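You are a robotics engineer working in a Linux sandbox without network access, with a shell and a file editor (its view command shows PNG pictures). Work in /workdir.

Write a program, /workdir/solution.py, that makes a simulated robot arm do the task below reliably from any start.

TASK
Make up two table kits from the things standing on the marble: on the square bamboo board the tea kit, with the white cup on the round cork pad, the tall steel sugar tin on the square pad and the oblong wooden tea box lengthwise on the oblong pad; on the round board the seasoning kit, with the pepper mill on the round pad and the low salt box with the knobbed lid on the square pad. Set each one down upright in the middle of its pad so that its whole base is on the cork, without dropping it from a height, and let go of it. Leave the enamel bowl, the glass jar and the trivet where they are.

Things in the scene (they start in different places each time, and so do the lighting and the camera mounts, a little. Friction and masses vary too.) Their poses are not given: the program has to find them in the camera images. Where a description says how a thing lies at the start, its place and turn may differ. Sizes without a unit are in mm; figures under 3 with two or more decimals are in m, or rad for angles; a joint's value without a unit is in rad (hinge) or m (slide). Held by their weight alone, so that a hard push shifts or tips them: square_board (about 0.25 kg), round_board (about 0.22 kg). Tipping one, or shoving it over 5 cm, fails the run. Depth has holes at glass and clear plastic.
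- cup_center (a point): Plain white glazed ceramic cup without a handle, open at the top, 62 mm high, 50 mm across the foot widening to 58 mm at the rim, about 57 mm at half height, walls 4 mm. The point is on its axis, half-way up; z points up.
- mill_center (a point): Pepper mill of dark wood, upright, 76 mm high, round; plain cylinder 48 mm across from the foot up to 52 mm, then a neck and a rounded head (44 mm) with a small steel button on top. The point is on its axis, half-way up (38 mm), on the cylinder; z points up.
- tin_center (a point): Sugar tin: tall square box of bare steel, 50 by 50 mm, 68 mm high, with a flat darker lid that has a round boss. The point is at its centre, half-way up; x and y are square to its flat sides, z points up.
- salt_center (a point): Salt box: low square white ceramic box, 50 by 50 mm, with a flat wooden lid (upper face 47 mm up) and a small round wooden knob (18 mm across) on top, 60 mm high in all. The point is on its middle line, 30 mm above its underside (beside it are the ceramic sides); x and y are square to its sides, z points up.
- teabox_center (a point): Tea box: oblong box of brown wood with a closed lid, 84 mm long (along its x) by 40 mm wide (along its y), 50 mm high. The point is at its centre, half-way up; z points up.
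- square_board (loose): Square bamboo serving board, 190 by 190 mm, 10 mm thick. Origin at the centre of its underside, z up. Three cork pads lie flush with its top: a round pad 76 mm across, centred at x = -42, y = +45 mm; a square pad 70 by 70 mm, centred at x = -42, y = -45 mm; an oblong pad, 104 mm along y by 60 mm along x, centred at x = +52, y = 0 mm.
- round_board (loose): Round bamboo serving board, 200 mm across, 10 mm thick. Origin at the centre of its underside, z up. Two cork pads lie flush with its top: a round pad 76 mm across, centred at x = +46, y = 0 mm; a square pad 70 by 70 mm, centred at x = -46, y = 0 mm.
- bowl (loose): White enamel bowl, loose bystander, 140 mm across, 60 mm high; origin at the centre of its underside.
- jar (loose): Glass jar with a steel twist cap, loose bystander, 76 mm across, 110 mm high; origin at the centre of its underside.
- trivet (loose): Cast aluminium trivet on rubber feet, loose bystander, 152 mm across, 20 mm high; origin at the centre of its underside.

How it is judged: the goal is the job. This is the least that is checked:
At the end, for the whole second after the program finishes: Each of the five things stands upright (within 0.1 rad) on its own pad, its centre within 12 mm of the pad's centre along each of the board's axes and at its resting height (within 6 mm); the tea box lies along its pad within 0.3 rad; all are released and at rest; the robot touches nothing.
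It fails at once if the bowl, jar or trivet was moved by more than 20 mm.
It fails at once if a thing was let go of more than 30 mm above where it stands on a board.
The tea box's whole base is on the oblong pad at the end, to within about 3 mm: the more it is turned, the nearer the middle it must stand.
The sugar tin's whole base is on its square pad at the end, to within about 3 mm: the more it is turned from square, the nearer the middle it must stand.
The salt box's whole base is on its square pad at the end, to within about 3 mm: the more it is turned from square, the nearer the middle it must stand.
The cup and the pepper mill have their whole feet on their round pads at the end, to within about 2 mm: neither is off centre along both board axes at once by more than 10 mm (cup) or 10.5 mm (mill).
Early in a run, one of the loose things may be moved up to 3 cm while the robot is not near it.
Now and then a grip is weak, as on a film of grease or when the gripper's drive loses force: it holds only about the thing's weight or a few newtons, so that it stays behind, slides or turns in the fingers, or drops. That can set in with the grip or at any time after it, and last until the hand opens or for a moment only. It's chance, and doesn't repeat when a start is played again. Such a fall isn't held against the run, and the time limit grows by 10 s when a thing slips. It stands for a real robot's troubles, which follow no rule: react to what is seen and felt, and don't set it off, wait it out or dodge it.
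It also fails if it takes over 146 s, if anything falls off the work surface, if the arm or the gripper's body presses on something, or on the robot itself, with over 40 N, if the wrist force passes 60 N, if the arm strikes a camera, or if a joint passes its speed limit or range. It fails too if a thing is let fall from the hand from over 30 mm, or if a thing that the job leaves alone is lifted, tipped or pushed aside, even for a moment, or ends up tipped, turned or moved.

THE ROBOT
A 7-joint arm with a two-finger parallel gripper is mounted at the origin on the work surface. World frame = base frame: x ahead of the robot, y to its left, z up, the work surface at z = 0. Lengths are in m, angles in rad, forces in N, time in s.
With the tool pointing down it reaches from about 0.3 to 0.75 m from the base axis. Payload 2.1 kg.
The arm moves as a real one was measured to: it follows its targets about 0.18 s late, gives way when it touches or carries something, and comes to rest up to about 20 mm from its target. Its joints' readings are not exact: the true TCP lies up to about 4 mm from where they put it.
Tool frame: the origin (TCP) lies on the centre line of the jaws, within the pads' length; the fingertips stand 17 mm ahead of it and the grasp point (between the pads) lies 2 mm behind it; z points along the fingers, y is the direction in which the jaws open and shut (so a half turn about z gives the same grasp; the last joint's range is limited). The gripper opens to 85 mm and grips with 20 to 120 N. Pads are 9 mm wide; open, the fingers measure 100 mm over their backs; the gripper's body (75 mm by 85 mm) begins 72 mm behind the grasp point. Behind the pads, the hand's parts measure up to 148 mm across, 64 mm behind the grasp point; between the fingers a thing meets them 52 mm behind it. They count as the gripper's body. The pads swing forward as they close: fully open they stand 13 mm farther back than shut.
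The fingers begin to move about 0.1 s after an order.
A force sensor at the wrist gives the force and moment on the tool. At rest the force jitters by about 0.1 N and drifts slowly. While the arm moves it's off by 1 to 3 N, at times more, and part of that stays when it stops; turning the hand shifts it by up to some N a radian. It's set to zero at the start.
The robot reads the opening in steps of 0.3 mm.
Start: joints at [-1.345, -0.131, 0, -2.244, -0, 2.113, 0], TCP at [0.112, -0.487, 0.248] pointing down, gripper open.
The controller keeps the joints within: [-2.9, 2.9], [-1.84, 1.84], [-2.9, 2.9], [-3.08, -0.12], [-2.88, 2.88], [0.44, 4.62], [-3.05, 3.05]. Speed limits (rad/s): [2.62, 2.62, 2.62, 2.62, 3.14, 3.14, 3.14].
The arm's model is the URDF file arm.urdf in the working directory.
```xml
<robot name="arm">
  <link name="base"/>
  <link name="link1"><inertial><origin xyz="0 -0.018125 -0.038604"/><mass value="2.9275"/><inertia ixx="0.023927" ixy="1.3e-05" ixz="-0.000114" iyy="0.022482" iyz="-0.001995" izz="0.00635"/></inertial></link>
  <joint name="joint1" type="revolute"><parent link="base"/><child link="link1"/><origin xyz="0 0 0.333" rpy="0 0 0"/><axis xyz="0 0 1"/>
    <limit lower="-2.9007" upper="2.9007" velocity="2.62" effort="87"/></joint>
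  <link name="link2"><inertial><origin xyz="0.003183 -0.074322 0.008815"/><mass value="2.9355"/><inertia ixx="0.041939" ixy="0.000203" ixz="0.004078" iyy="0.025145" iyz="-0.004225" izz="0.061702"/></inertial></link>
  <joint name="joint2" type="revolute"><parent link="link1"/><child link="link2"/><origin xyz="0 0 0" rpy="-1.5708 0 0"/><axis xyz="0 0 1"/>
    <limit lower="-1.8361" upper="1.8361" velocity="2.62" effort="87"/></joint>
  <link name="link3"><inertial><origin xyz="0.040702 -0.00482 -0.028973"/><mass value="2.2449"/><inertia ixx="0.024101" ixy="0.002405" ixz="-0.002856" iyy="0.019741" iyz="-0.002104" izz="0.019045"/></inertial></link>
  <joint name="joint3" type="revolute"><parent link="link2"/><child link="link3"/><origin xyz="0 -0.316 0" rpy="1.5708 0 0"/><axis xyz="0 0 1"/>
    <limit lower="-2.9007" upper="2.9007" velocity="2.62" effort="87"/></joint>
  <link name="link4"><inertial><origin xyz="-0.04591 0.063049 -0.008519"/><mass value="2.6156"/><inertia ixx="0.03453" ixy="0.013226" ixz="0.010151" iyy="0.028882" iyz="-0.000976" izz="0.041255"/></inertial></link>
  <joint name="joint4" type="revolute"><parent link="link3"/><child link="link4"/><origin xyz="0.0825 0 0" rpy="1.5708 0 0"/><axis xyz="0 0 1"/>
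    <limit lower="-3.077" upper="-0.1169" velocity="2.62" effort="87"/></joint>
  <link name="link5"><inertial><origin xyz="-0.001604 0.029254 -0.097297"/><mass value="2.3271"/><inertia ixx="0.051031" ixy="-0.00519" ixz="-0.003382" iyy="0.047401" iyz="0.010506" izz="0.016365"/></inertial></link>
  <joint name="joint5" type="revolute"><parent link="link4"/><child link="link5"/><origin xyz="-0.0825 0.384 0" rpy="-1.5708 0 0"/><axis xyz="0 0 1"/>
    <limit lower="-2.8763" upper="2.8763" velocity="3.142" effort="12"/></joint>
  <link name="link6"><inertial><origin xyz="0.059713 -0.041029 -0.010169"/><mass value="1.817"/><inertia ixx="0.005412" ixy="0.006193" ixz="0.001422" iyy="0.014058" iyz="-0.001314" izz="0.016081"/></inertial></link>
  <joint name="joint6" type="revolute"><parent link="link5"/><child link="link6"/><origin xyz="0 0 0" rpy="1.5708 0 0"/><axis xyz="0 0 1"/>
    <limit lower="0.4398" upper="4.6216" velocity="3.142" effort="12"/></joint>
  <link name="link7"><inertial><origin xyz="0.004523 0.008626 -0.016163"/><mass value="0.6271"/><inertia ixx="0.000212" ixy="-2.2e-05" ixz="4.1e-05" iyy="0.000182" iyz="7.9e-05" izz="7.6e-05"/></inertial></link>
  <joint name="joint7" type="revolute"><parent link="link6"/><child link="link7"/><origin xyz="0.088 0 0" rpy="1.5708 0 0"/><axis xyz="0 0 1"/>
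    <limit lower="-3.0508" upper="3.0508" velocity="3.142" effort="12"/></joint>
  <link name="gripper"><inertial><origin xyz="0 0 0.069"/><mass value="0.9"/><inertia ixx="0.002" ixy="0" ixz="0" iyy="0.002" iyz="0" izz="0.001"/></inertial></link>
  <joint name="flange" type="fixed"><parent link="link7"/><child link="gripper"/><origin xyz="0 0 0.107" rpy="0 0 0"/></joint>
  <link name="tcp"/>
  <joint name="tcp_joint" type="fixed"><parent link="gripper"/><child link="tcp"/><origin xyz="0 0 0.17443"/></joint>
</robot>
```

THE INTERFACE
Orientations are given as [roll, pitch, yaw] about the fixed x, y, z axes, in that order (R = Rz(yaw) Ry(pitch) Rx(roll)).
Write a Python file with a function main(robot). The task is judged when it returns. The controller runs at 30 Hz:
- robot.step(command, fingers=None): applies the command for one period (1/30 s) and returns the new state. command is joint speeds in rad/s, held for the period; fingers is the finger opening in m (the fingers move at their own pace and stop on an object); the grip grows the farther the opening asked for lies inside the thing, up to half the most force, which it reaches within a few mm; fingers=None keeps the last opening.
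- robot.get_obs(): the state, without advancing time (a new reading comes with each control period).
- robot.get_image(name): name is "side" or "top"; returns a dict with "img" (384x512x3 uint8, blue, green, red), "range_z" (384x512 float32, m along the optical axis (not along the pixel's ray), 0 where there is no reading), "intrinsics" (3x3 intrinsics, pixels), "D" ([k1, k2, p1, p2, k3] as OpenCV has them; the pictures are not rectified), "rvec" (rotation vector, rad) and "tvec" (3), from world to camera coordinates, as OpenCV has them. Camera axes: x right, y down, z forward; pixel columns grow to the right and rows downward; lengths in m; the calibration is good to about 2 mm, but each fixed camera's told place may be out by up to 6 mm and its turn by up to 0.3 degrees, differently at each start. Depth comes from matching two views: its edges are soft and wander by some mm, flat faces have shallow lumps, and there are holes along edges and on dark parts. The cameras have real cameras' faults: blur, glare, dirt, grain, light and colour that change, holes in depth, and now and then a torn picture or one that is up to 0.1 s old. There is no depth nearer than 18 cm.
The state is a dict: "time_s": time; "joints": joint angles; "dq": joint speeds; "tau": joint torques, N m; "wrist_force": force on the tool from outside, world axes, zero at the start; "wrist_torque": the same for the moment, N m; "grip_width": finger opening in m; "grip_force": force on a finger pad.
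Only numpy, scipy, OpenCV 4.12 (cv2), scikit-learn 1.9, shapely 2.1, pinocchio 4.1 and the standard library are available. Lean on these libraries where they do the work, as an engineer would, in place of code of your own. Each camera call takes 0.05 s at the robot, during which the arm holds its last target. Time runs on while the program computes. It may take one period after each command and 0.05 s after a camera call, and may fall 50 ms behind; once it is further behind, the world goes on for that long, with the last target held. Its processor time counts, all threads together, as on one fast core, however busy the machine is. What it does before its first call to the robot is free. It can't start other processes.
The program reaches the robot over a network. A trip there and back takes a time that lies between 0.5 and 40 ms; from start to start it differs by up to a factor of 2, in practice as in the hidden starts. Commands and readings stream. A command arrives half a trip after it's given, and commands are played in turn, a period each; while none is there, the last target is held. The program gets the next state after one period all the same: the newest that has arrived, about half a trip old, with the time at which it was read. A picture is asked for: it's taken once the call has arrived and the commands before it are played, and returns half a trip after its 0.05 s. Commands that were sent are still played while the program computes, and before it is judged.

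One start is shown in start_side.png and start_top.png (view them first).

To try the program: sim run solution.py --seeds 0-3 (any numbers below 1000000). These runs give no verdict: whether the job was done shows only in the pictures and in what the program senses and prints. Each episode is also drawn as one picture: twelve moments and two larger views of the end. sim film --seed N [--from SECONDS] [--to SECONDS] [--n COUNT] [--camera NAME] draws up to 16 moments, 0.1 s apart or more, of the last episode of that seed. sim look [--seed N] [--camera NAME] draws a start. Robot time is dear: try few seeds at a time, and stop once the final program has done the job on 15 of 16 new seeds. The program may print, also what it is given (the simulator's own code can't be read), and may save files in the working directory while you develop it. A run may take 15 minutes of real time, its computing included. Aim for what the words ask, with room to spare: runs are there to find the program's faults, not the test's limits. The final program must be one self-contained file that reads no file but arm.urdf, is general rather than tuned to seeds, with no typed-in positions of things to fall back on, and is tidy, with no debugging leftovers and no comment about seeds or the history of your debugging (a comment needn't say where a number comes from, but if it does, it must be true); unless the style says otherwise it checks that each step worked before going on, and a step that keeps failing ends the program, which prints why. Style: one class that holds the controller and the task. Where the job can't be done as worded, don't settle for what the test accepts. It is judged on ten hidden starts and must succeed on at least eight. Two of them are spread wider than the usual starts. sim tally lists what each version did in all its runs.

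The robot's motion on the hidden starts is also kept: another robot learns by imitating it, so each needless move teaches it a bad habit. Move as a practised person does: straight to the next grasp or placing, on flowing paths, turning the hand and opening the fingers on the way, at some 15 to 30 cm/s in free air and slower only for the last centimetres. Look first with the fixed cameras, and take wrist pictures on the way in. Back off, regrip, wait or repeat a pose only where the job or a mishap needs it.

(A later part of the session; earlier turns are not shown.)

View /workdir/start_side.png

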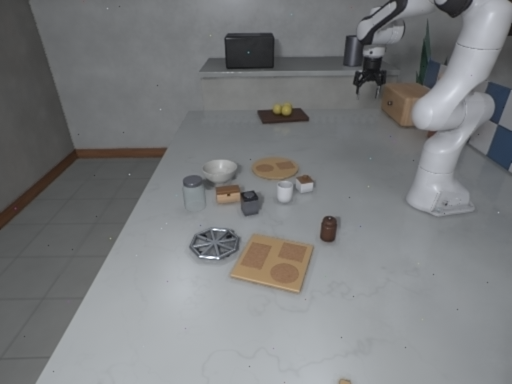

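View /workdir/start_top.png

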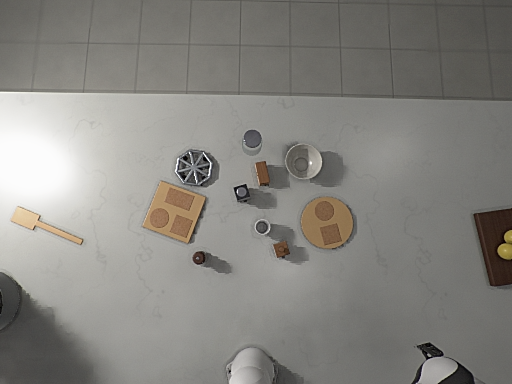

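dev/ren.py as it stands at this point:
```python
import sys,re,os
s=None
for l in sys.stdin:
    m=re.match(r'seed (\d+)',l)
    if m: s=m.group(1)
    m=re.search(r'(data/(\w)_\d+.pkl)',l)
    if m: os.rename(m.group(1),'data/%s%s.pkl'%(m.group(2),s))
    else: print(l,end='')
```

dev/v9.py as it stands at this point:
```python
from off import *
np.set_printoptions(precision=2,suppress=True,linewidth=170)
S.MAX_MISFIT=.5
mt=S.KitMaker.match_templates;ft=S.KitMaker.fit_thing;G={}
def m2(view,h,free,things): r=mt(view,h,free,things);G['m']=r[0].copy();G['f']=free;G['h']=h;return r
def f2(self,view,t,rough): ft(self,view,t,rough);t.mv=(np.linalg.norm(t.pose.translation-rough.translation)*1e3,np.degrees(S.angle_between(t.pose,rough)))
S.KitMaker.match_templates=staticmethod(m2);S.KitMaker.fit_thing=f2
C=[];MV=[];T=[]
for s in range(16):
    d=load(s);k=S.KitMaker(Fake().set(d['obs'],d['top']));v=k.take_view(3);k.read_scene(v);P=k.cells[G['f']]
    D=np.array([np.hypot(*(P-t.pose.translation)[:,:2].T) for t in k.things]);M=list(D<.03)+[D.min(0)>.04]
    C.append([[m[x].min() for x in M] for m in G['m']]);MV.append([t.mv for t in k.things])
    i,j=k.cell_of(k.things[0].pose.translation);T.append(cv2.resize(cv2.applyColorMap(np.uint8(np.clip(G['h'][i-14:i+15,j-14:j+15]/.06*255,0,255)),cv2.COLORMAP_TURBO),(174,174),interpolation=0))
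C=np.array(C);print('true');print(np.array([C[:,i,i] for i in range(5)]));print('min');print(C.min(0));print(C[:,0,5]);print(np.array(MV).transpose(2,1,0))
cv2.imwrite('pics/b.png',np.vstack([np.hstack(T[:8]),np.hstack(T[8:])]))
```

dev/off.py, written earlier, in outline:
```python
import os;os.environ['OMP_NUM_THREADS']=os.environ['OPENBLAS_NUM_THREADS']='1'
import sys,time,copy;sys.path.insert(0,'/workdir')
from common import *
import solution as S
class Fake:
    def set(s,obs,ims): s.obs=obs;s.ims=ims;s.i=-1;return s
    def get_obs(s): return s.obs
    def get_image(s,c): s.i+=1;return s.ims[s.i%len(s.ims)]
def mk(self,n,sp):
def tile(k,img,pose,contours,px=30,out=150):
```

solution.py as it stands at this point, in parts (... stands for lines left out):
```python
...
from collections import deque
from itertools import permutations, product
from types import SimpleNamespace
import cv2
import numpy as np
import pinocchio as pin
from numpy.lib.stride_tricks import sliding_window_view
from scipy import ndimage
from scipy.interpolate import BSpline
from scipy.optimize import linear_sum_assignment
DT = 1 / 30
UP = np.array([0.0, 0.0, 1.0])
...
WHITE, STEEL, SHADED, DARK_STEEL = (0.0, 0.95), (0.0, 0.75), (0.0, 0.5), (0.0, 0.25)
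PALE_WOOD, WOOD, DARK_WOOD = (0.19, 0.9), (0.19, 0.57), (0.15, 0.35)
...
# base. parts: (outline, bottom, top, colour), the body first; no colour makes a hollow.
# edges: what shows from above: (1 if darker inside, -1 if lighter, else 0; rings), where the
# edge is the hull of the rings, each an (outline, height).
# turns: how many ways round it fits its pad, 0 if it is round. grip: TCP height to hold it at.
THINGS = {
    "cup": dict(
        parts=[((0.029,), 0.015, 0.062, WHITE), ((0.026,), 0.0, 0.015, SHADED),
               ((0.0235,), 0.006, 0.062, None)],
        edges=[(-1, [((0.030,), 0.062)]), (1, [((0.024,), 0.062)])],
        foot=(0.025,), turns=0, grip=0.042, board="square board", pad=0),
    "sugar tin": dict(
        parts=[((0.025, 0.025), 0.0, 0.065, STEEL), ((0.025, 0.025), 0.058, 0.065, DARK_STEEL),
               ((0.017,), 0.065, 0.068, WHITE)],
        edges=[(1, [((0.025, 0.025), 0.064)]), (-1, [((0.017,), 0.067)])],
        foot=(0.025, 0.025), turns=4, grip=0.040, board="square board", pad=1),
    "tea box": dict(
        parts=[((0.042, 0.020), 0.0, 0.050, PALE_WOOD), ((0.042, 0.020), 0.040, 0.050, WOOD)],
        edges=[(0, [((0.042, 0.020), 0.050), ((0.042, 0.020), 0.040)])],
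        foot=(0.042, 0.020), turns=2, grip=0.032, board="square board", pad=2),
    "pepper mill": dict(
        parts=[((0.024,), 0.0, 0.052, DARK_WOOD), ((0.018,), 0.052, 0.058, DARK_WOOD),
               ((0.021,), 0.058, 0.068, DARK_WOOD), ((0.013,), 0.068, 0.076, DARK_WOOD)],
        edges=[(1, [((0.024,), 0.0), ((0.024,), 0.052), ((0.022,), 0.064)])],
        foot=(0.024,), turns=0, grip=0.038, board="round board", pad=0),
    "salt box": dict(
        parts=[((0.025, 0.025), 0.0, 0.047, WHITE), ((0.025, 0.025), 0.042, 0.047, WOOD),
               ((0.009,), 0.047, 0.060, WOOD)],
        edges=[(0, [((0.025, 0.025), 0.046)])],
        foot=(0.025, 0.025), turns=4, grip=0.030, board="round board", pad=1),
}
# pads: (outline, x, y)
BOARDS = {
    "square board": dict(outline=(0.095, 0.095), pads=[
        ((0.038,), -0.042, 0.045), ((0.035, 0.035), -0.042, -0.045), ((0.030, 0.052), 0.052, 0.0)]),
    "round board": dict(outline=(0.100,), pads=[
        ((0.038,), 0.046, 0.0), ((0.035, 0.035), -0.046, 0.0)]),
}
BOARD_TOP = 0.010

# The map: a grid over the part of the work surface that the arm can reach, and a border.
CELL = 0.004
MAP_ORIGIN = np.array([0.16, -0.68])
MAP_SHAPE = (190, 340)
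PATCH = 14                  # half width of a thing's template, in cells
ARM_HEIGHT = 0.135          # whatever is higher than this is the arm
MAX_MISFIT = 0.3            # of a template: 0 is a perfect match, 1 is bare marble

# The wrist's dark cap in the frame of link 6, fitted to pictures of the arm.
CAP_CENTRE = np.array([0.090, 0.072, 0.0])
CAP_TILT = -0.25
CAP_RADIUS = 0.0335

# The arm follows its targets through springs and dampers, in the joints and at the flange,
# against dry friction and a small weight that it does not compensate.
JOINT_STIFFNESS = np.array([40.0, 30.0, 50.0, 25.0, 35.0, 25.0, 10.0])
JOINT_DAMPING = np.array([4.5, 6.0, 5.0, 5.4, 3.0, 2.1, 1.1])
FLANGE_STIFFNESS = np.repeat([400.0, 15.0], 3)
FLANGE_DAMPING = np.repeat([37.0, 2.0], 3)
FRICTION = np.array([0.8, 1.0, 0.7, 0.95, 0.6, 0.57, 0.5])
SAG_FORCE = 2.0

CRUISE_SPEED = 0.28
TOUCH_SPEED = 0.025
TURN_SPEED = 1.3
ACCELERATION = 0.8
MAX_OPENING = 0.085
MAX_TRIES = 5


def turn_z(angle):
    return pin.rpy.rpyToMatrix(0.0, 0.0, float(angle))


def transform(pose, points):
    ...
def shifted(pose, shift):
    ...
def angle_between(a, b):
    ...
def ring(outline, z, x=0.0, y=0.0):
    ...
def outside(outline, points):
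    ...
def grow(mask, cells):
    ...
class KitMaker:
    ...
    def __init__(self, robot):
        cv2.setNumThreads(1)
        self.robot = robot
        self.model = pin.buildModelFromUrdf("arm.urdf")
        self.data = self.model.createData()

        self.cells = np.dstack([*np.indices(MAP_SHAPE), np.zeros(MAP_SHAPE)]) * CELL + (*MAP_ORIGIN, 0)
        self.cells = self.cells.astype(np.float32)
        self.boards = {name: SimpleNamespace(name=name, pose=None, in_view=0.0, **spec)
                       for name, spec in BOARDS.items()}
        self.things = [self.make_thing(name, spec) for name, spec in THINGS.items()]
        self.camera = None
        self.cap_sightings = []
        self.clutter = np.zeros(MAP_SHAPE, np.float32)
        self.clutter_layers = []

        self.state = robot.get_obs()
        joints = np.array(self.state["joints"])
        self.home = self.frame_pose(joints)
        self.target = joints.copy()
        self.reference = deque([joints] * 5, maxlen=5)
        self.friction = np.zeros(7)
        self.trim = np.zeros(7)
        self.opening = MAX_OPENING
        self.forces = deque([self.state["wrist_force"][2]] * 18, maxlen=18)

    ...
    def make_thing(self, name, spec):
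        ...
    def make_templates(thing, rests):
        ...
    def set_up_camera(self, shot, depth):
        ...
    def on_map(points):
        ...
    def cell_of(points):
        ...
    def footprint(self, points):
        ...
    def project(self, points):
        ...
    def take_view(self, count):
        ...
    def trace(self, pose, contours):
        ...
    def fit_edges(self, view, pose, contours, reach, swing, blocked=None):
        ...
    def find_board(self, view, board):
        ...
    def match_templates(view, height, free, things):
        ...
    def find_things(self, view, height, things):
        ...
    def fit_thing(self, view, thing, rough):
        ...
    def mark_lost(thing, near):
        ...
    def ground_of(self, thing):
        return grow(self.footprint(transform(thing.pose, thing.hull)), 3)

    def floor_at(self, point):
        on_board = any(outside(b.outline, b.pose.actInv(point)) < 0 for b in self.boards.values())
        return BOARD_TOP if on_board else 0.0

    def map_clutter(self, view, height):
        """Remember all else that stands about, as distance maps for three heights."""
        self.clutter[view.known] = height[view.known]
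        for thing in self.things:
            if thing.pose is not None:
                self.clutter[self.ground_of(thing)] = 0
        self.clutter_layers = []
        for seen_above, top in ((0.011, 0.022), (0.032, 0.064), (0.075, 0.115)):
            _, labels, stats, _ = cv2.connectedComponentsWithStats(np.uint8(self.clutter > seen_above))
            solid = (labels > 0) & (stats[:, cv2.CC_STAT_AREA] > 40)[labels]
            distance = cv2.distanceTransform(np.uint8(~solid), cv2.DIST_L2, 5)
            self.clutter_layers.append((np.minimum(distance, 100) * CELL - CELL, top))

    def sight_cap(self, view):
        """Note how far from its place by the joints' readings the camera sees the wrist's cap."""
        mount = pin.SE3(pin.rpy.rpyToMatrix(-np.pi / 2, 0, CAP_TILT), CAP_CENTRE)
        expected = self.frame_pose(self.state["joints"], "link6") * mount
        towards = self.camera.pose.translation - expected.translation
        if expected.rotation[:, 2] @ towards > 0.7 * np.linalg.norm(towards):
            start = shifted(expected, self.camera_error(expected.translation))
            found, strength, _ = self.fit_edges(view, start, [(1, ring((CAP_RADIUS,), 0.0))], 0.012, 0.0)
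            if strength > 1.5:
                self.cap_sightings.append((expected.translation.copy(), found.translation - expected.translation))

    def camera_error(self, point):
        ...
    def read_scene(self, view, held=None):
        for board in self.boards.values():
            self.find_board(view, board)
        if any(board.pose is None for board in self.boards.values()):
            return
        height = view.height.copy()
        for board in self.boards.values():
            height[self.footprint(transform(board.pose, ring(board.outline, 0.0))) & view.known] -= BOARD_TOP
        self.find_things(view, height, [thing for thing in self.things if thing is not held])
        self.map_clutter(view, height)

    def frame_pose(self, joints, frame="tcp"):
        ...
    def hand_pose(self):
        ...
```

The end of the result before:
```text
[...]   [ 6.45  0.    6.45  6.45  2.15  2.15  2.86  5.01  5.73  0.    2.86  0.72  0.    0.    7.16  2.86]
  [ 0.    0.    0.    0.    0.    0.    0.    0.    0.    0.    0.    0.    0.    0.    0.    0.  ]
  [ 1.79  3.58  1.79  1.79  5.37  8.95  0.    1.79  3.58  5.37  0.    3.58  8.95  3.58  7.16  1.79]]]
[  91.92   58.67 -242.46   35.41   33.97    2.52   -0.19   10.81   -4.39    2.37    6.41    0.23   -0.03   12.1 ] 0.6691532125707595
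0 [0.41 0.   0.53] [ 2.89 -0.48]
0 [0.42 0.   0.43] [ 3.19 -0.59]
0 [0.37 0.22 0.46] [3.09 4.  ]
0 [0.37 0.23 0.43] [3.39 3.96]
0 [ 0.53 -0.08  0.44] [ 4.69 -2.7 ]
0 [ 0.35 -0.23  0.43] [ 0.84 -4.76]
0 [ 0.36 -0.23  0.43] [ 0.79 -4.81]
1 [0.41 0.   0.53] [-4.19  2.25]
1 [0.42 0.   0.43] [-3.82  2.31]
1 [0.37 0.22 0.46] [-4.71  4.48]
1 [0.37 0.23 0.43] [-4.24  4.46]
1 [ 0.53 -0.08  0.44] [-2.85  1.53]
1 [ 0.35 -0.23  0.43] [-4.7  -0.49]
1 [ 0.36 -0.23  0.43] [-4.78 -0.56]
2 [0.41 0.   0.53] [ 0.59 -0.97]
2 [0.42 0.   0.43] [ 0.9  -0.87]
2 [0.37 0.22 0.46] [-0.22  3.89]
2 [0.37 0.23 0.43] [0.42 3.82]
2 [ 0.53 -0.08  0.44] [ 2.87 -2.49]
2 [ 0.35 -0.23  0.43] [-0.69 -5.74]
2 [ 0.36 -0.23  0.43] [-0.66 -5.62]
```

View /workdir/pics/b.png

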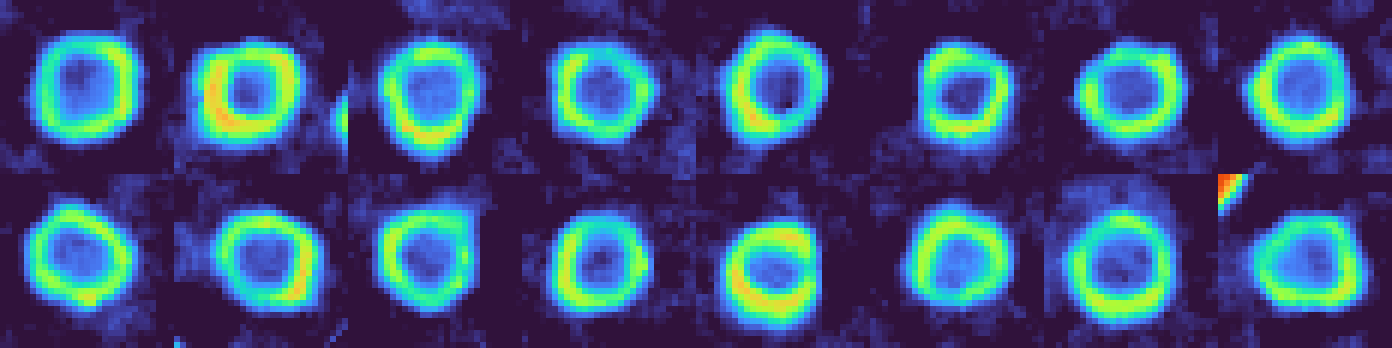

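```bash
cd /workdir; python3 - <<'E'
p='src/a_head.py';s=open(p).read()
s=s.replace("((0.0235,), 0.006","((0.022,), 0.006")
s=s.replace("BOARD_TOP = 0.010\n",'''BOARD_TOP = 0.010
# shows: the heights that depth reads on it, from the radius "hole" outwards.
BYSTANDERS = {
    "jar": dict(outline=(0.038,), height=0.110, shows=(0.090, 0.130), hole=0.0),
    "bowl": dict(outline=(0.070,), height=0.060, shows=(0.028, 0.070), hole=0.050),
    "trivet": dict(outline=(0.076,), height=0.020, shows=(0.006, 0.026), hole=0.0),
}
''')
s=s.replace("[0.090, 0.072, 0.0]","[0.0919, 0.0684, 0.0]").replace("CAP_TILT = -0.25","CAP_TILT = -0.24").replace("CAP_RADIUS = 0.0335","CAP_RADIUS = 0.0347")
s=s.replace("""        self.clutter = np.zeros(MAP_SHAPE, np.float32)
        self.clutter_layers = []
""","").replace("        self.things = [","        self.bystanders = [SimpleNamespace(name=name, pose=None, **spec) for name, spec in BYSTANDERS.items()]\n        self.things = [")
s=s.replace("MAX_MISFIT = 0.3 ","MAX_MISFIT = 0.4 ")
open(p,'w').write(s)
p='src/b_see.py';s=open(p).read()
a=s.index("    def map_clutter");b=s.index("    def sight_cap")
s=s[:a]+'''    def find_bystanders(self, view, height):
        """Place the jar, the bowl and the trivet, and wipe them from the height map."""
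        radii = np.hypot(*np.mgrid[-22:23, -22:23]) * CELL
        for item in self.bystanders:
            distance = None if item.pose is None else outside((0.0,), self.cells - item.pose.translation)
            if distance is None or not view.hidden[distance < item.outline[0]].any():
                low, high = item.shows
                body = (radii >= item.hole) & (radii < item.outline[0])
                kernel = 1.5 * body - 0.5 * (radii < item.outline[0] + 0.012)
                scores = cv2.filter2D(np.float32((height > low) & (height < high)), -1, kernel / body.sum())
                if distance is not None:
                    scores[distance > 0.045] = 0
                if scores.max() > 0.3:
                    item.pose = pin.SE3(np.eye(3), self.cells.reshape(-1, 3)[scores.argmax()].astype(float))
            if item.pose is not None:
                height[grow(self.footprint(transform(item.pose, ring(item.outline, 0.0))), 2)] = 0

'''+s[b:]
s=s.replace("        self.map_clutter(view, height)\n","").replace("        self.find_things(view, height, [","        self.find_bystanders(view, height)\n        self.find_things(view, height, [")
open(p,'w').write(s)
E
cat > src/c_move.py <<'E'
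    # -------------------------------------------------------------------- kinematics, control

    def frame_pose(self, joints, frame="tcp"):
        pin.framesForwardKinematics(self.model, self.data, np.asarray(joints))
        return self.data.oMf[self.model.getFrameId(frame)].copy()

    def jacobian(self, joints, frame="tcp"):
        return pin.computeFrameJacobian(self.model, self.data, joints, self.model.getFrameId(frame),
                                        pin.LOCAL_WORLD_ALIGNED)

    def hand_pose(self):
        return self.frame_pose(self.state["joints"])

    def solve_ik(self, joints, pose, rounds=3):
        """Damped least squares; the spare freedom keeps the elbow upright."""
        for _ in range(rounds):
            now, jacobian = self.frame_pose(joints), self.jacobian(joints)
            error = np.r_[pose.translation - now.translation, pin.log3(pose.rotation @ now.rotation.T)]
            lean = np.zeros(7)
            lean[2] = -joints[2] * min(1.0, 6 * np.linalg.norm(error))
            joints = joints + lean + jacobian.T @ np.linalg.solve(jacobian @ jacobian.T + 1e-4 * np.eye(6),
                                                                  error - jacobian @ lean)
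        return joints

    def joints_at(self, joints, goal):
        """The joints after a move to goal, or None if that nears a limit or is out of reach."""
        start = self.frame_pose(joints)
        turn = pin.log3(goal.rotation @ start.rotation.T)
        for share in np.linspace(0, 1, 9)[1:]:
            place = start.translation + share * (goal.translation - start.translation)
            joints = self.solve_ik(joints, pin.SE3(pin.exp3(share * turn) @ start.rotation, place), 1 + 2 * (share == 1))
            if min(*(joints - self.model.lowerPositionLimit), *(self.model.upperPositionLimit - joints)) < 0.12:
                return None
        reached = np.linalg.norm(self.frame_pose(joints).translation - goal.translation) < 0.001
        return joints if reached and joints[3] < -0.65 else None

    def step(self, joints=None, correct=True):
        """Run one period towards joints. The target leads by what the arm's springs need
        to overcome damping, inertia and friction; feedback takes up the rest."""
        self.reference.append(self.reference[-1] if joints is None else joints)
        _, due, before, now, after = self.reference
        speed = (after - before) / (2 * DT)
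        acceleration = np.clip((after - 2 * now + before) / DT ** 2, -4, 4)
        flange = self.jacobian(now, "gripper")
        stiffness = np.diag(JOINT_STIFFNESS) + flange.T * FLANGE_STIFFNESS @ flange
        damping = np.diag(JOINT_DAMPING) + flange.T * FLANGE_DAMPING @ flange
        torque = pin.rnea(self.model, self.data, now, speed, acceleration).copy()
        torque += damping @ speed - pin.computeGeneralizedGravity(self.model, self.data, now)
        torque += FRICTION * np.tanh(speed / 0.015) + SAG_FORCE * flange[2] * (np.arange(7) < 4)
        error = np.zeros(7)
        if correct:
            error = due - self.state["joints"]
            error *= min(1.0, 0.02 / (abs(error).max() + 1e-9))
            self.trim = np.clip(self.trim + (2.0 * error - 0.3 * self.trim) * DT, -0.03, 0.03)
        self.lead += 0.6 * (np.linalg.solve(stiffness, torque) + 0.6 * error + self.trim - self.lead)
        command = np.clip((now + self.lead - self.target) / DT, -2.0, 2.0)
        self.target += command * DT
        self.state = self.robot.step(command, self.opening)
        self.forces.append(self.state["wrist_force"][2])

    def upward_push(self):
        """How much the upward force on the hand has risen in the last tenths of a second."""
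        forces = list(self.forces)
        return min(forces[-2:]) - np.median(forces[:12])

    def follow(self, path, alarm=lambda tick: None):
        """Drive along a timed path. Brakes, and returns what alarm(tick) did, once that is set."""
        tick, pace, reason = 0.0, 1.0, None
        ticks = np.arange(len(path.points))
        while tick < ticks[-1] and pace > 0:
            tick += pace
            *place, share = (np.interp(tick, ticks, column) for column in (*path.points.T, path.shares))
            pose = pin.SE3(pin.exp3(share * path.turn) @ path.start.rotation, np.array(place))
            self.step(self.solve_ik(self.reference[-1], pose), correct=not reason)
            index = min(int(tick), ticks[-1])
            reason = reason or alarm(index)
            if reason:
                pace -= min(0.5, 1.5 * DT / max(path.speeds[index], 0.01))
        return reason

    def hold(self, periods):
        for _ in range(periods):
            self.step(correct=False)

    # ------------------------------------------------------------------------------ planning

    @staticmethod
    def hand_points(opening):
        """Points on the fingers, the gripper's body and the wrist, in the tool frame."""
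        gap, back = opening / 2, 0.013 * (opening / MAX_OPENING) ** 2.5
        quarter = [(0.005, gap + y, z - back) for y in (0, 0.008) for z in (0.017, -0.002)]
        quarter += [(0.009, gap + 0.010, -0.020 - back), (0.014, gap + 0.028, -0.034 - back),
                    (0.018, 0.062 + 0.28 * gap, -0.066), (0.018, 0.01, -0.054), (0.038, 0.03, -0.074),
                    (0.038, 0.03, -0.13), (0.06, 0.05, -0.19), (0.05, 0.05, -0.26)]
        return np.vstack([np.multiply(quarter, (x, y, 1)) for x in (-1, 1) for y in (-1, 1)])

    def clearance(self, points, ignore=None):
        """The least distance from each set of points (the last axis but one) to what stands about."""
        points = points + self.camera_error(points.reshape(-1, 3)[-1])
        nearest = np.full(points.shape[:-1], np.inf)
        for item in self.things + self.bystanders:
            if item is not ignore and item.pose is not None:
                local = transform(item.pose.inverse(), points)
                beyond_ends = abs(local[..., 2] - item.height / 2) - item.height / 2
                nearest = np.minimum(nearest, np.maximum(outside(item.outline, local), beyond_ends))
        return nearest.min(-1)

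    def plan_path(self, goal, body, held=None, creep=0.0):
        """The lowest arch to goal that keeps body (points in the tool frame) clear of everything.
        It leaves and arrives vertically, and the hand turns in between."""
        start = self.frame_pose(self.reference[-1])
        a, b = start.translation, goal.translation
        turn = pin.log3(goal.rotation @ start.rotation.T)
        tilting = np.linalg.norm(turn[:2]) > 0.3
        progress = np.linspace(0, 1, 241)
        blend = BSpline([0, 0, 0, 0.15, 0.5, 0.85, 1, 1, 1], np.eye(6), 2)(progress)
        shares = blend[:, 3:].sum(1)
        swept = np.array([body @ (pin.exp3(share * turn) @ start.rotation).T for share in shares[::6]])
        room_a, room_b = self.clearance(swept[[0, -1]] + np.array([a, b])[:, None], held)
        rises = [[h for h in (0.0, 0.05, 0.08, 0.11, 0.15, 0.2) if h > 0.07 * tilting or end[2] > 0.11] for end in (a, b)]
        best, points = -np.inf, None
        for rise, fall in sorted(product(*rises), key=lambda pair: sum(pair) + 0.5 * max(pair)):
            arch = blend @ [a, a + UP * rise * 0.3, a + UP * rise, b + UP * (fall + creep), b + UP * (fall * 0.3 + creep), b]
            wanted = np.minimum(room_a + 0.3 * np.hypot(*(arch - a)[::6, :2].T),
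                                room_b + 0.3 * np.hypot(*(arch - b)[::6, :2].T)) - 0.004
            spare = (self.clearance(swept + arch[::6, None], held) - np.minimum(wanted, 0.018)).min()
            if spare > best + 0.001 or spare >= 0:
                best, points = spare, arch
            if spare >= 0:
                break
        return self.time_path(SimpleNamespace(start=start, turn=turn, points=points, shares=shares), creep)

    @staticmethod
    def time_path(path, creep):
        """Resample a path at the control rate, within the limits on speed and acceleration
        and at touching speed over the last stretch, creep."""
        travel = np.diff(path.points, axis=0)
        swing = np.diff(path.shares) * np.linalg.norm(path.turn * (2, 2, 1)) * CRUISE_SPEED / TURN_SPEED
        lengths = np.maximum(np.maximum(np.linalg.norm(travel, axis=1), swing), 1e-9)
        along = np.r_[0, np.cumsum(lengths)]
        bends = np.linalg.norm(np.diff(travel / lengths[:, None], axis=0), axis=1) / lengths[1:]
        speeds = np.r_[0, np.sqrt(ACCELERATION / np.clip(bends, 1e-3, 100)), 0]
        speeds = np.minimum(speeds, np.minimum(CRUISE_SPEED, TOUCH_SPEED + 5 * np.maximum(along[-1] - along - creep, 0)))
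        reach = 2 * ACCELERATION * abs(along - along[:, None])
        speeds = np.sqrt((speeds ** 2 + reach).min(1))
        times = np.r_[0, np.cumsum(2 * lengths / (speeds[1:] + speeds[:-1]))]
        at = ndimage.gaussian_filter1d(np.interp(np.arange(-2 * DT, times[-1] + 3 * DT, DT), times, along),
                                       1.8, mode="nearest", radius=4)
        path.points = np.column_stack([np.interp(at, along, column) for column in path.points.T])
        path.shares = np.interp(at, along, path.shares)
        path.speeds = np.gradient(at, DT)
        path.left = along[-1] - at
        return path

    def pad_pose(self, thing):
        """Where the thing is to stand."""
        board = self.boards[thing.board]
        _, x, y = board.pads[thing.pad]
        return board.pose * pin.SE3(turn_z(np.pi / 2), np.array([x, y, BOARD_TOP]))

    @staticmethod
    def spread(thing, grasp):
        """The thing's width between the jaws."""
        extent = transform(grasp.inverse() * thing.pose, thing.hull)[:, 1]
        return np.ptp(extent)

    def grasps(self, thing):
        """Hand poses for picking a thing up, each with the turn that then sets it upright,
        or nearer to upright. A fallen thing is taken with the hand leaning half that turn."""
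        rotation = thing.pose.rotation
        if rotation[2, 2] > 0.9:
            for yaw in np.arange(thing.turns or 12) * 2 * np.pi / (thing.turns or 12):
                yield thing.pose * pin.SE3(pin.rpy.rpyToMatrix(np.pi, 0, yaw), UP * thing.grip), np.eye(3)
            return
        if abs(rotation[2, 0]) > 0.9:
            to_raise = [rotation[:, 2]]
        else:
            count = thing.turns or 8
            to_raise = [turn_z(2 * np.pi * k / count) @ rotation[:, 0] for k in range(count)]
        for axis, lean, side in product(to_raise, (0.7, 0.45, 0.95), (1, -1)):
            hinge = np.cross(axis, UP)
            fingers = -UP * np.cos(lean) - axis * np.sin(lean)
            hand = np.column_stack([np.cross(side * hinge, fingers), side * hinge, fingers])
            yield pin.SE3(hand, thing.pose.act(thing.centre) - 0.003 * fingers), pin.exp3(hinge * np.pi / 2)

    def landings(self, thing, righting, on_pad):
        """Poses to set the thing down in: on its pad, or else on the marble near where it is."""
        if on_pad:
            count = thing.turns or 12
            if (righting @ thing.pose.rotation)[2, 2] > 0.9:
                pad = self.pad_pose(thing)
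                first = pad.rotation if thing.turns else righting @ thing.pose.rotation
                return [pin.SE3(turn_z(2 * np.pi * k / count) @ first, pad.translation) for k in range(count)]
            return []
        rotation = righting @ thing.pose.rotation
        rest = pin.SE3(rotation, -rotation @ thing.centre)
        rest = shifted(rest, -UP * transform(rest, thing.hull)[:, 2].min())
        return [pin.SE3(turn_z(yaw), spot) * rest for spot in thing.free_spots for yaw in np.arange(8) * np.pi / 4]

    def find_free_spots(self, thing):
        """The roomiest places on the marble that are near the thing and within easy reach."""
        spots = self.cells[::6, ::6].reshape(-1, 3).astype(float)
        spots = spots[abs(outside((0.48,), spots)) < 0.12]
        room = self.clearance((spots + UP * 0.015)[:, None], thing)
        for board in self.boards.values():
            room[outside(board.outline, transform(board.pose.inverse(), spots)) < 0.05] = -1
        merit = np.minimum(room, 0.12) - 0.2 * outside((0.0,), spots - thing.pose.translation)
        return spots[np.argsort(-merit)[:2]]

    def plan_job(self, thing, on_pad=True):
        """Choose how to pick a thing up and set it down: with room for the fingers, little
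        turning, and within reach. None if there is no way."""
        joints = self.reference[-1]
        start = self.frame_pose(joints)
        if not on_pad:
            thing.free_spots = self.find_free_spots(thing)
        options = []
        for (grasp, righting), play in product(self.grasps(thing), (0.030, 0.016)):
            width = self.spread(thing, grasp)
            opening = min(width + play, MAX_OPENING)
            hand = self.hand_points(opening)
            grasp_room = self.clearance(transform(grasp, hand), thing)
            landings = self.landings(thing, righting, on_pad)
            if grasp_room < 0.002 or not landings:
                continue
            grip = thing.pose.inverse() * grasp
            body = np.vstack([transform(grip, hand), thing.hull[::2]])
            rooms = self.clearance(np.array([transform(landing, body) for landing in landings]), thing)
            for landing, room in zip(landings, rooms):
                cost = angle_between(start, grasp) + 1.3 * angle_between(grasp, landing * grip)
                cost += 250 * (max(0, 0.014 - grasp_room) + max(0, 0.010 - room)) - 100 * play
                if room > 0.002:
                    options.append(SimpleNamespace(thing=thing, grasp=grasp, landing=landing, release=landing * grip,
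                                                   width=width, opening=opening, on_pad=on_pad, cost=cost))
        for job in sorted(options, key=lambda option: option.cost)[:200]:
            picking = self.joints_at(joints, job.grasp)
            if picking is not None and self.joints_at(picking, job.release) is not None:
                return job
        return None

    def choose_job(self, todo):
        """The first job of the shortest round of the things still to do."""
        pads = {thing.name: self.pad_pose(thing).translation for thing in todo}
        hand = self.hand_pose().translation

        def length(order):
            stops = [hand] + [pads[thing.name] for thing in order]
            empty = sum(np.linalg.norm(thing.pose.translation - stop) for thing, stop in zip(order, stops))
            # Flat sides forgive a camera that is not yet tied to the arm; a hidden thing may have moved.
            doubtful = not order[0].in_view or not (self.cap_sightings or order[0].turns)
            return empty + 0.3 * doubtful

        firsts = {order[0].name: order[0] for order in sorted(permutations(todo), key=length)}
        for on_pad, thing in product((True, False), firsts.values()):
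            job = self.plan_job(thing, on_pad) if on_pad or thing.upset else None
            if job:
                return job
        raise RuntimeError("no room or no reach to grasp the " + ", ".join(firsts))

    def hides(self, joints, points, margin):
        """Whether the arm would come within margin of the camera's line of sight to any point."""
        balls = [("link2", (0, 0, 0), 0.10), ("link3", (0, 0, -0.1), 0.08), ("link4", (0, 0, 0), 0.10),
                 ("link5", (0, 0, -0.26), 0.07), ("link5", (0, 0.06, -0.13), 0.06), ("link5", (0, 0.08, 0), 0.06),
                 ("link6", (0, 0, 0), 0.06), ("link7", (0, 0, -0.04), 0.06), ("link7", (0, 0, 0.08), 0.07),
                 ("tcp", (0, 0, -0.06), 0.075)]
        eye = self.camera.pose.translation
        rays = np.array(points) - eye
        rays /= np.linalg.norm(rays, axis=1, keepdims=True)
        for frame, centre, radius in balls:
            offset = self.frame_pose(joints, frame).act(np.array(centre, float)) - eye
            if np.linalg.norm(np.cross(rays, offset), axis=1).min() < radius - margin * offset[2] / eye[2]:
                return True
        return False

E
cat > src/d_task.py <<'E'
    # ---------------------------------------------------------------------------------- task

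    def look(self, held=None):
        """Update the scene with the arm at rest."""
        view = self.take_view(3)
        self.hold(1)
        self.sight_cap(view)
        self.read_scene(view, held)

    def misplacement(self, thing):
        """How far the thing's base reaches beyond where it would if it stood true on its pad."""
        pose = self.pad_pose(thing).inverse() * thing.pose
        return outside(thing.foot, transform(pose, ring(thing.foot, 0.0))).max() if pose.rotation[2, 2] > 0.9 else np.inf

    def approach(self, job):
        """Bring the open hand around the thing. False if it meets something on the way."""
        goal = shifted(job.grasp, -self.camera_error(job.grasp.translation))
        path = self.plan_path(goal, self.hand_points(max(self.opening, job.opening)))

        def alarm(tick):
            if path.shares[tick] > 0.4:
                self.opening = job.opening
            return tick > 15 and self.upward_push() > 7

        return not self.follow(path, alarm)

    def holding(self, job):
        return self.state["grip_width"] > job.width - 0.010

    def close_on(self, job):
        """Grip the thing and look round meanwhile. Returns its pose in the hand, or None."""
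        thing = job.thing
        self.opening = job.width - 0.016
        self.hold(3)
        self.look(held=thing)
        for _ in range(12):
            if self.state["grip_force"] > 15:
                break
            self.hold(1)
        if abs(self.state["grip_width"] - job.width) > 0.008:
            return None
        in_hand = self.hand_pose().inverse() * shifted(thing.pose, -self.camera_error(thing.pose.translation))
        return shifted(in_hand, in_hand.act(thing.centre) * (0, -1, 0))   # the jaws centre it

    def carry(self, job, in_hand, landing):
        """Carry the thing to landing and lower it until it is felt to stand.
        Returns "down", "slipped" or "blocked"."""
        press = 0.005
        goal = shifted(landing, -self.camera_error(landing.translation) - UP * press) * in_hand.inverse()
        body = np.vstack([self.hand_points(job.width), transform(in_hand, job.thing.hull[::2])])
        path = self.plan_path(goal, body, job.thing, creep=press + 0.005)

        def alarm(tick):
            height = path.left[tick] - press
            if not self.holding(job):
                return "slipped"
            if tick > 15 and self.upward_push() > (2.5 if height < 0.003 else 7):
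                return "down" if height < 0.025 else "blocked"
            return None

        return self.follow(path, alarm) or "down"

    def let_go(self, opening):
        """Open the fingers and look round meanwhile."""
        self.opening = opening
        self.hold(3)
        self.look()
        for _ in range(45):
            if self.state["grip_width"] > opening - 0.004:
                return
            self.hold(1)
        raise RuntimeError("the fingers do not open")

    def transfer(self, job):
        """Do one job. After a mishap the thing counts as lost, to be looked for again."""
        thing = job.thing
        thing.tries += 1
        if thing.tries > MAX_TRIES:
            raise RuntimeError(f"the {thing.name} is not on its pad after {MAX_TRIES} tries")
        on_pad = self.pad_pose(thing).inverse() * job.landing
        if not self.approach(job):
            print(f"{thing.name}: the hand met something on its way")
            self.mark_lost(thing, thing.pose.translation)
            return
        in_hand = self.close_on(job)
        landing = self.pad_pose(thing) * on_pad if job.on_pad else job.landing
        outcome = "not gripped" if in_hand is None else self.carry(job, in_hand, landing)
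        if outcome == "blocked":
            print(f"{thing.name}: blocked, taking it back")
            landing = thing.pose
            outcome = self.carry(job, in_hand, landing)
        if outcome == "blocked":
            raise RuntimeError(f"there is nowhere to put the {thing.name} down")
        if outcome == "down":
            thing.pose, thing.seen = landing, False
        else:
            print(f"{thing.name}: {outcome}")
            self.mark_lost(thing, self.hand_pose().translation)
        self.let_go(job.opening)

    def step_aside(self, points, margin):
        """Make the shortest move that gives the camera a view of some points, and look."""
        joints = self.reference[-1]
        start = self.frame_pose(joints)
        heading = np.arctan2(start.rotation[0, 1], -start.rotation[1, 1])
        places = self.cells[::10, ::10].reshape(-1, 3) + UP * 0.15
        places = places[abs(outside((0.48,), places)) < 0.17]
        goal = self.home
        for place in places[np.argsort(outside((0.0,), places - start.translation))]:
            if outside((0.06 + margin,), np.array(points) - place).min() > 0:
                pose = pin.SE3(pin.rpy.rpyToMatrix(np.pi, 0, heading), place)
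                there = self.joints_at(joints, pose)
                if there is not None and not self.hides(there, points, margin):
                    goal = pose
                    break
        self.follow(self.plan_path(goal, self.hand_points(self.opening)))
        self.hold(3)
        self.look()

    def bring_into_view(self, things):
        for margin in (0.08, 0.12, 0.2, 0.35):
            missing = [thing for thing in things if not thing.seen]
            if missing:
                self.step_aside([thing.last_place if thing.pose is None else thing.pose.translation
                                 for thing in missing], margin)
        missing = [thing.name for thing in things if not thing.seen]
        if missing:
            raise RuntimeError("cannot find the " + ", ".join(missing))

    def survey(self):
        for _ in range(4):
            self.read_scene(self.take_view(4))
            missing = [item.name for item in [*self.boards.values(), *self.things] if item.pose is None]
            if not missing:
                return
        raise RuntimeError("cannot find the " + ", ".join(missing))

    def run(self):
        """Go on until every thing has been seen standing in the middle of its pad."""
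        self.survey()
        while True:
            lost = [thing for thing in self.things if thing.pose is None]
            if lost:
                self.bring_into_view(lost)
                continue
            todo = [thing for thing in self.things if self.misplacement(thing) > TOLERANCE]
            if todo:
                self.transfer(self.choose_job(todo))
            elif all(thing.seen for thing in self.things):
                return
            else:
                self.bring_into_view(self.things)


def main(robot):
    try:
        KitMaker(robot).run()
        print("Both kits are made up.")
    except RuntimeError as reason:
        print(f"Stopped: {reason}.")
E
sed -i 's/^MAX_TRIES = 5/&\nTOLERANCE = 0.008           # a base that is farther than this from true is set down again/; s/self.friction = /self.lead = /' src/a_head.py
cat > dev/wrap.py <<'E'


# ---- development wrapper
import pickle, time
class Dev(KitMaker):
    def __init__(s,robot):
        s.log=[];s.views=[];s.ev=[];s.shots=[]
        class R:
            get_obs=staticmethod(robot.get_obs);step=staticmethod(robot.step)
            def get_image(_,c): x=robot.get_image(c);s.shots.append(x);return x
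        super().__init__(R())
    def say(s,*a): print('%.2f'%s.state['time_s'],*a)
    def step(s,*a,**k):
        super().step(*a,**k);s.log.append((s.state,s.reference[1].copy(),s.target.copy(),s.opening))
    def read_scene(s,view,held=None):
        items=s.things+list(s.boards.values())+s.bystanders
        old=[(x.pose,getattr(x,'seen',True)) for x in items]
        super().read_scene(view,held)
        s.views.append((s.state,s.shots,[None if o is None else o.homogeneous for o,_ in old],[None if x.pose is None else x.pose.homogeneous for x in items],held and held.name));s.shots=[]
        for x,(o,seen) in zip(items,old):
            if x.pose is None:
                if o is not None: s.say('LOST',x.name)
            elif o is None:
                if len(s.views)>1: s.say('FOUND',x.name,x.pose.translation.round(3),'up',x.pose.rotation[2].round(1))
            elif not seen and x.seen:
                e=(x.pose.translation-s.pad_pose(x).translation)[:2]*1e3;s.ev.append((x.name,e,x.pose.translation.copy()))
                s.say('  placed',x.name,e.round(1),'mis %.1f'%(s.misplacement(x)*1e3))
            elif np.linalg.norm(x.pose.translation-o.translation)>(.003 if hasattr(x,'in_view') else .012) or angle_between(x.pose,o)%(np.pi/2)>.1 and angle_between(x.pose,o)%(np.pi/2)<1.47:
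                s.say('MOVED',x.name,((x.pose.translation-o.translation)*1e3).round(1),round(angle_between(x.pose,o),2))
    def close_on(s,job):
        r=super().close_on(job)
        if VERBOSE or r is None: s.say('grip',job.thing.name,'w %.1f/%.1f f %.0f open %.0f'%(s.state['grip_width']*1e3,job.width*1e3,s.state['grip_force'],job.opening*1e3),'cap',(s.cap_sightings[-1][1][:2]*1e3).round(1) if s.cap_sightings else None,len(s.cap_sightings))
        return r
    def carry(s,job,ih,landing):
        n=len(s.log);r=super().carry(job,ih,landing);p=s.hand_pose()*ih
        gf=[l[0]['grip_force'] for l in s.log[n+3:]] or [0]
        if VERBOSE or r!='down' or min(gf)<20: s.say(' ',job.thing.name,r,'err',((p.translation+s.camera_error(landing.translation)-landing.translation)*1e3).round(1),'ang %.3f push %.1f minforce %.1f'%(angle_between(p,landing),s.upward_push(),min(gf)))
        return r
VERBOSE=True
def main(robot):
    k=Dev(robot)
    try:
        k.run();print('DONE',[round(float(k.misplacement(t))*1e3,1) for t in k.things],[t.tries for t in k.things])
    except RuntimeError as e: print('STOPPED',e)
    finally:
        n='data/r_%d.pkl'%time.time_ns();pickle.dump((k.log,k.views,k.ev,k.cap_sightings),open(n,'wb'));print(n)
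E
cat > dev/go.sh <<'E'
cd /workdir; [ -d src ] && cat src/*.py > solution.py; cat solution.py dev/wrap.py $2 > dev/trial.py; sim run dev/trial.py --seeds $1 | python3 dev/ren.py | grep -v printed:
E
cat src/*.py > solution.py; python3 dev/v9.py | head -20
cat > dev/dry.py <<'E'
from off import *
d=load(int(sys.argv[1]))
class R(Fake):
    def step(s,c,f):
        s.obs=dict(s.obs,joints=k.reference[1],time_s=s.obs['time_s']+1/30,grip_width=f if f>.055 else f+.016,grip_force=50);C.append(c);return s.obs
C=[];k=S.KitMaker(R().set(d['obs'],d['top']))
def look(held=None):
    if k.hand_pose().translation[2]>.1:
        for t in k.things:t.seen=True
k.look=look
for n in('choose_job','plan_path','step_aside'):
    def w(f,n):
        def g(*a,**kw):
            t=time.process_time();r=f(*a,**kw);print(n,'%.0fms'%((time.process_time()-t)*1e3),*(['%.1fs top %.3f turn %.1f'%(len(r.points)/30,r.points[:,2].max(),r.turn[2])] if n=='plan_path' else [r and r.thing.name]),end=' | ');return r
        return g
    setattr(k,n,w(getattr(k,n),n))
k.run();print('\n',k.state['time_s'],abs(np.array(C)).max(0).round(2),abs(np.diff(C,axis=0)).max(0).round(2))
E
python3 dev/dry.py 0; python3 dev/dry.py 9
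```

```text
true
[[0.11 0.13 0.09 0.1  0.11 0.07 0.1  0.08 0.07 0.12 0.08 0.08 0.09 0.08 0.14 0.11]
 [0.08 0.04 0.09 0.06 0.08 0.06 0.06 0.05 0.05 0.03 0.03 0.04 0.03 0.04 0.03 0.07]
 [0.15 0.06 0.04 0.03 0.04 0.03 0.07 0.02 0.04 0.03 0.04 0.05 0.03 0.05 0.02 0.02]
 [0.06 0.03 0.07 0.08 0.03 0.03 0.02 0.06 0.09 0.03 0.05 0.04 0.04 0.03 0.03 0.05]
 [0.07 0.06 0.06 0.04 0.03 0.03 0.04 0.04 0.04 0.02 0.04 0.02 0.03 0.04 0.04 0.04]]
min
[[0.07 2.63 1.54 1.95 1.16 0.56]
 [0.41 0.03 0.18 0.05 0.12 0.44]
 [0.45 0.41 0.02 0.33 0.17 0.49]
 [0.45 0.23 0.18 0.02 0.09 0.4 ]
 [0.45 0.41 0.17 0.12 0.02 0.43]]
[0.73 0.56 0.66 0.64 0.66 0.75 0.67 0.63 0.59 0.73 0.58 0.67 0.61 0.75 0.62 0.58]
[[[ 1.    8.06  4.61  4.47  6.    5.    5.41  7.78  5.66  7.57  6.71  8.94 10.    3.81  4.3   3.64]
  [ 3.54  0.    5.6   3.54  2.    2.83  4.04  1.12  0.5   5.59  2.56  4.    2.69  0.71  3.53  4.47]
  [ 4.62  5.7   4.75  8.16  4.27  1.42  2.83  5.01  3.65  4.47  7.21  2.24  1.58  6.32  2.89  2.01]
  [ 2.    2.    4.61  3.    1.    2.    3.04  5.39  3.91  5.41  4.61  4.47  4.72  1.58  1.12  3.35]
  [ 6.1   1.57  4.3   3.2   2.09  1.57  1.    5.5   1.59  2.91  0.    2.24  2.09  1.81  2.84  4.62]]

 [[ 0.    0.    0.    0.    0.    0.    0.    0.    0.    0.    0.    0.    0.    0.    0.    0.  ]
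choose_job 6ms salt box | plan_path 2ms 2.7s top 0.247 turn 0.5 | plan_path 2ms 2.4s top 0.089 turn -0.0 | choose_job 4ms sugar tin | plan_path 3ms 2.1s top 0.118 turn -0.2 | plan_path 3ms 3.6s top 0.129 turn 0.6 | choose_job 2ms tea box | plan_path 3ms 2.5s top 0.119 turn -1.4 | plan_path 2ms 2.6s top 0.091 turn -0.2 | choose_job 18ms pepper mill | plan_path 3ms 2.7s top 0.129 turn -0.0 | plan_path 2ms 2.5s top 0.097 turn 0.0 | choose_job 15ms cup | plan_path 3ms 2.6s top 0.123 turn 0.0 | plan_path 4ms 3.4s top 0.145 turn 0.0 | plan_path 2ms 1.8s top 0.150 turn 0.0 | step_aside 13ms None | 
 29.566666666667295 [0.54 1.26 0.51 1.81 0.38 0.94 1.26] [0.43 0.91 0.35 1.34 0.19 0.67 1.14]
choose_job 4ms tea box | plan_path 2ms 3.6s top 0.247 turn -0.4 | plan_path 2ms 2.4s top 0.091 turn 0.4 | choose_job 4ms salt box | plan_path 2ms 2.3s top 0.114 turn 0.5 | plan_path 2ms 2.1s top 0.089 turn 0.4 | choose_job 4ms sugar tin | plan_path 4ms 2.6s top 0.135 turn 0.7 | plan_path 1ms 2.3s top 0.099 turn -0.1 | choose_job 15ms pepper mill | plan_path 3ms 2.3s top 0.139 turn -0.3 | plan_path 8ms 3.5s top 0.156 turn -0.0 | choose_job 14ms cup | plan_path 2ms 2.0s top 0.112 turn 0.0 | plan_path 1ms 2.8s top 0.101 turn 0.0 | plan_path 2ms 1.5s top 0.150 turn -0.0 | step_aside 12ms None | 
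 28.233333333333896 [0.68 1.03 0.31 1.34 0.28 0.82 1.23] [0.48 0.65 0.31 1.06 0.17 0.56 0.95]
```

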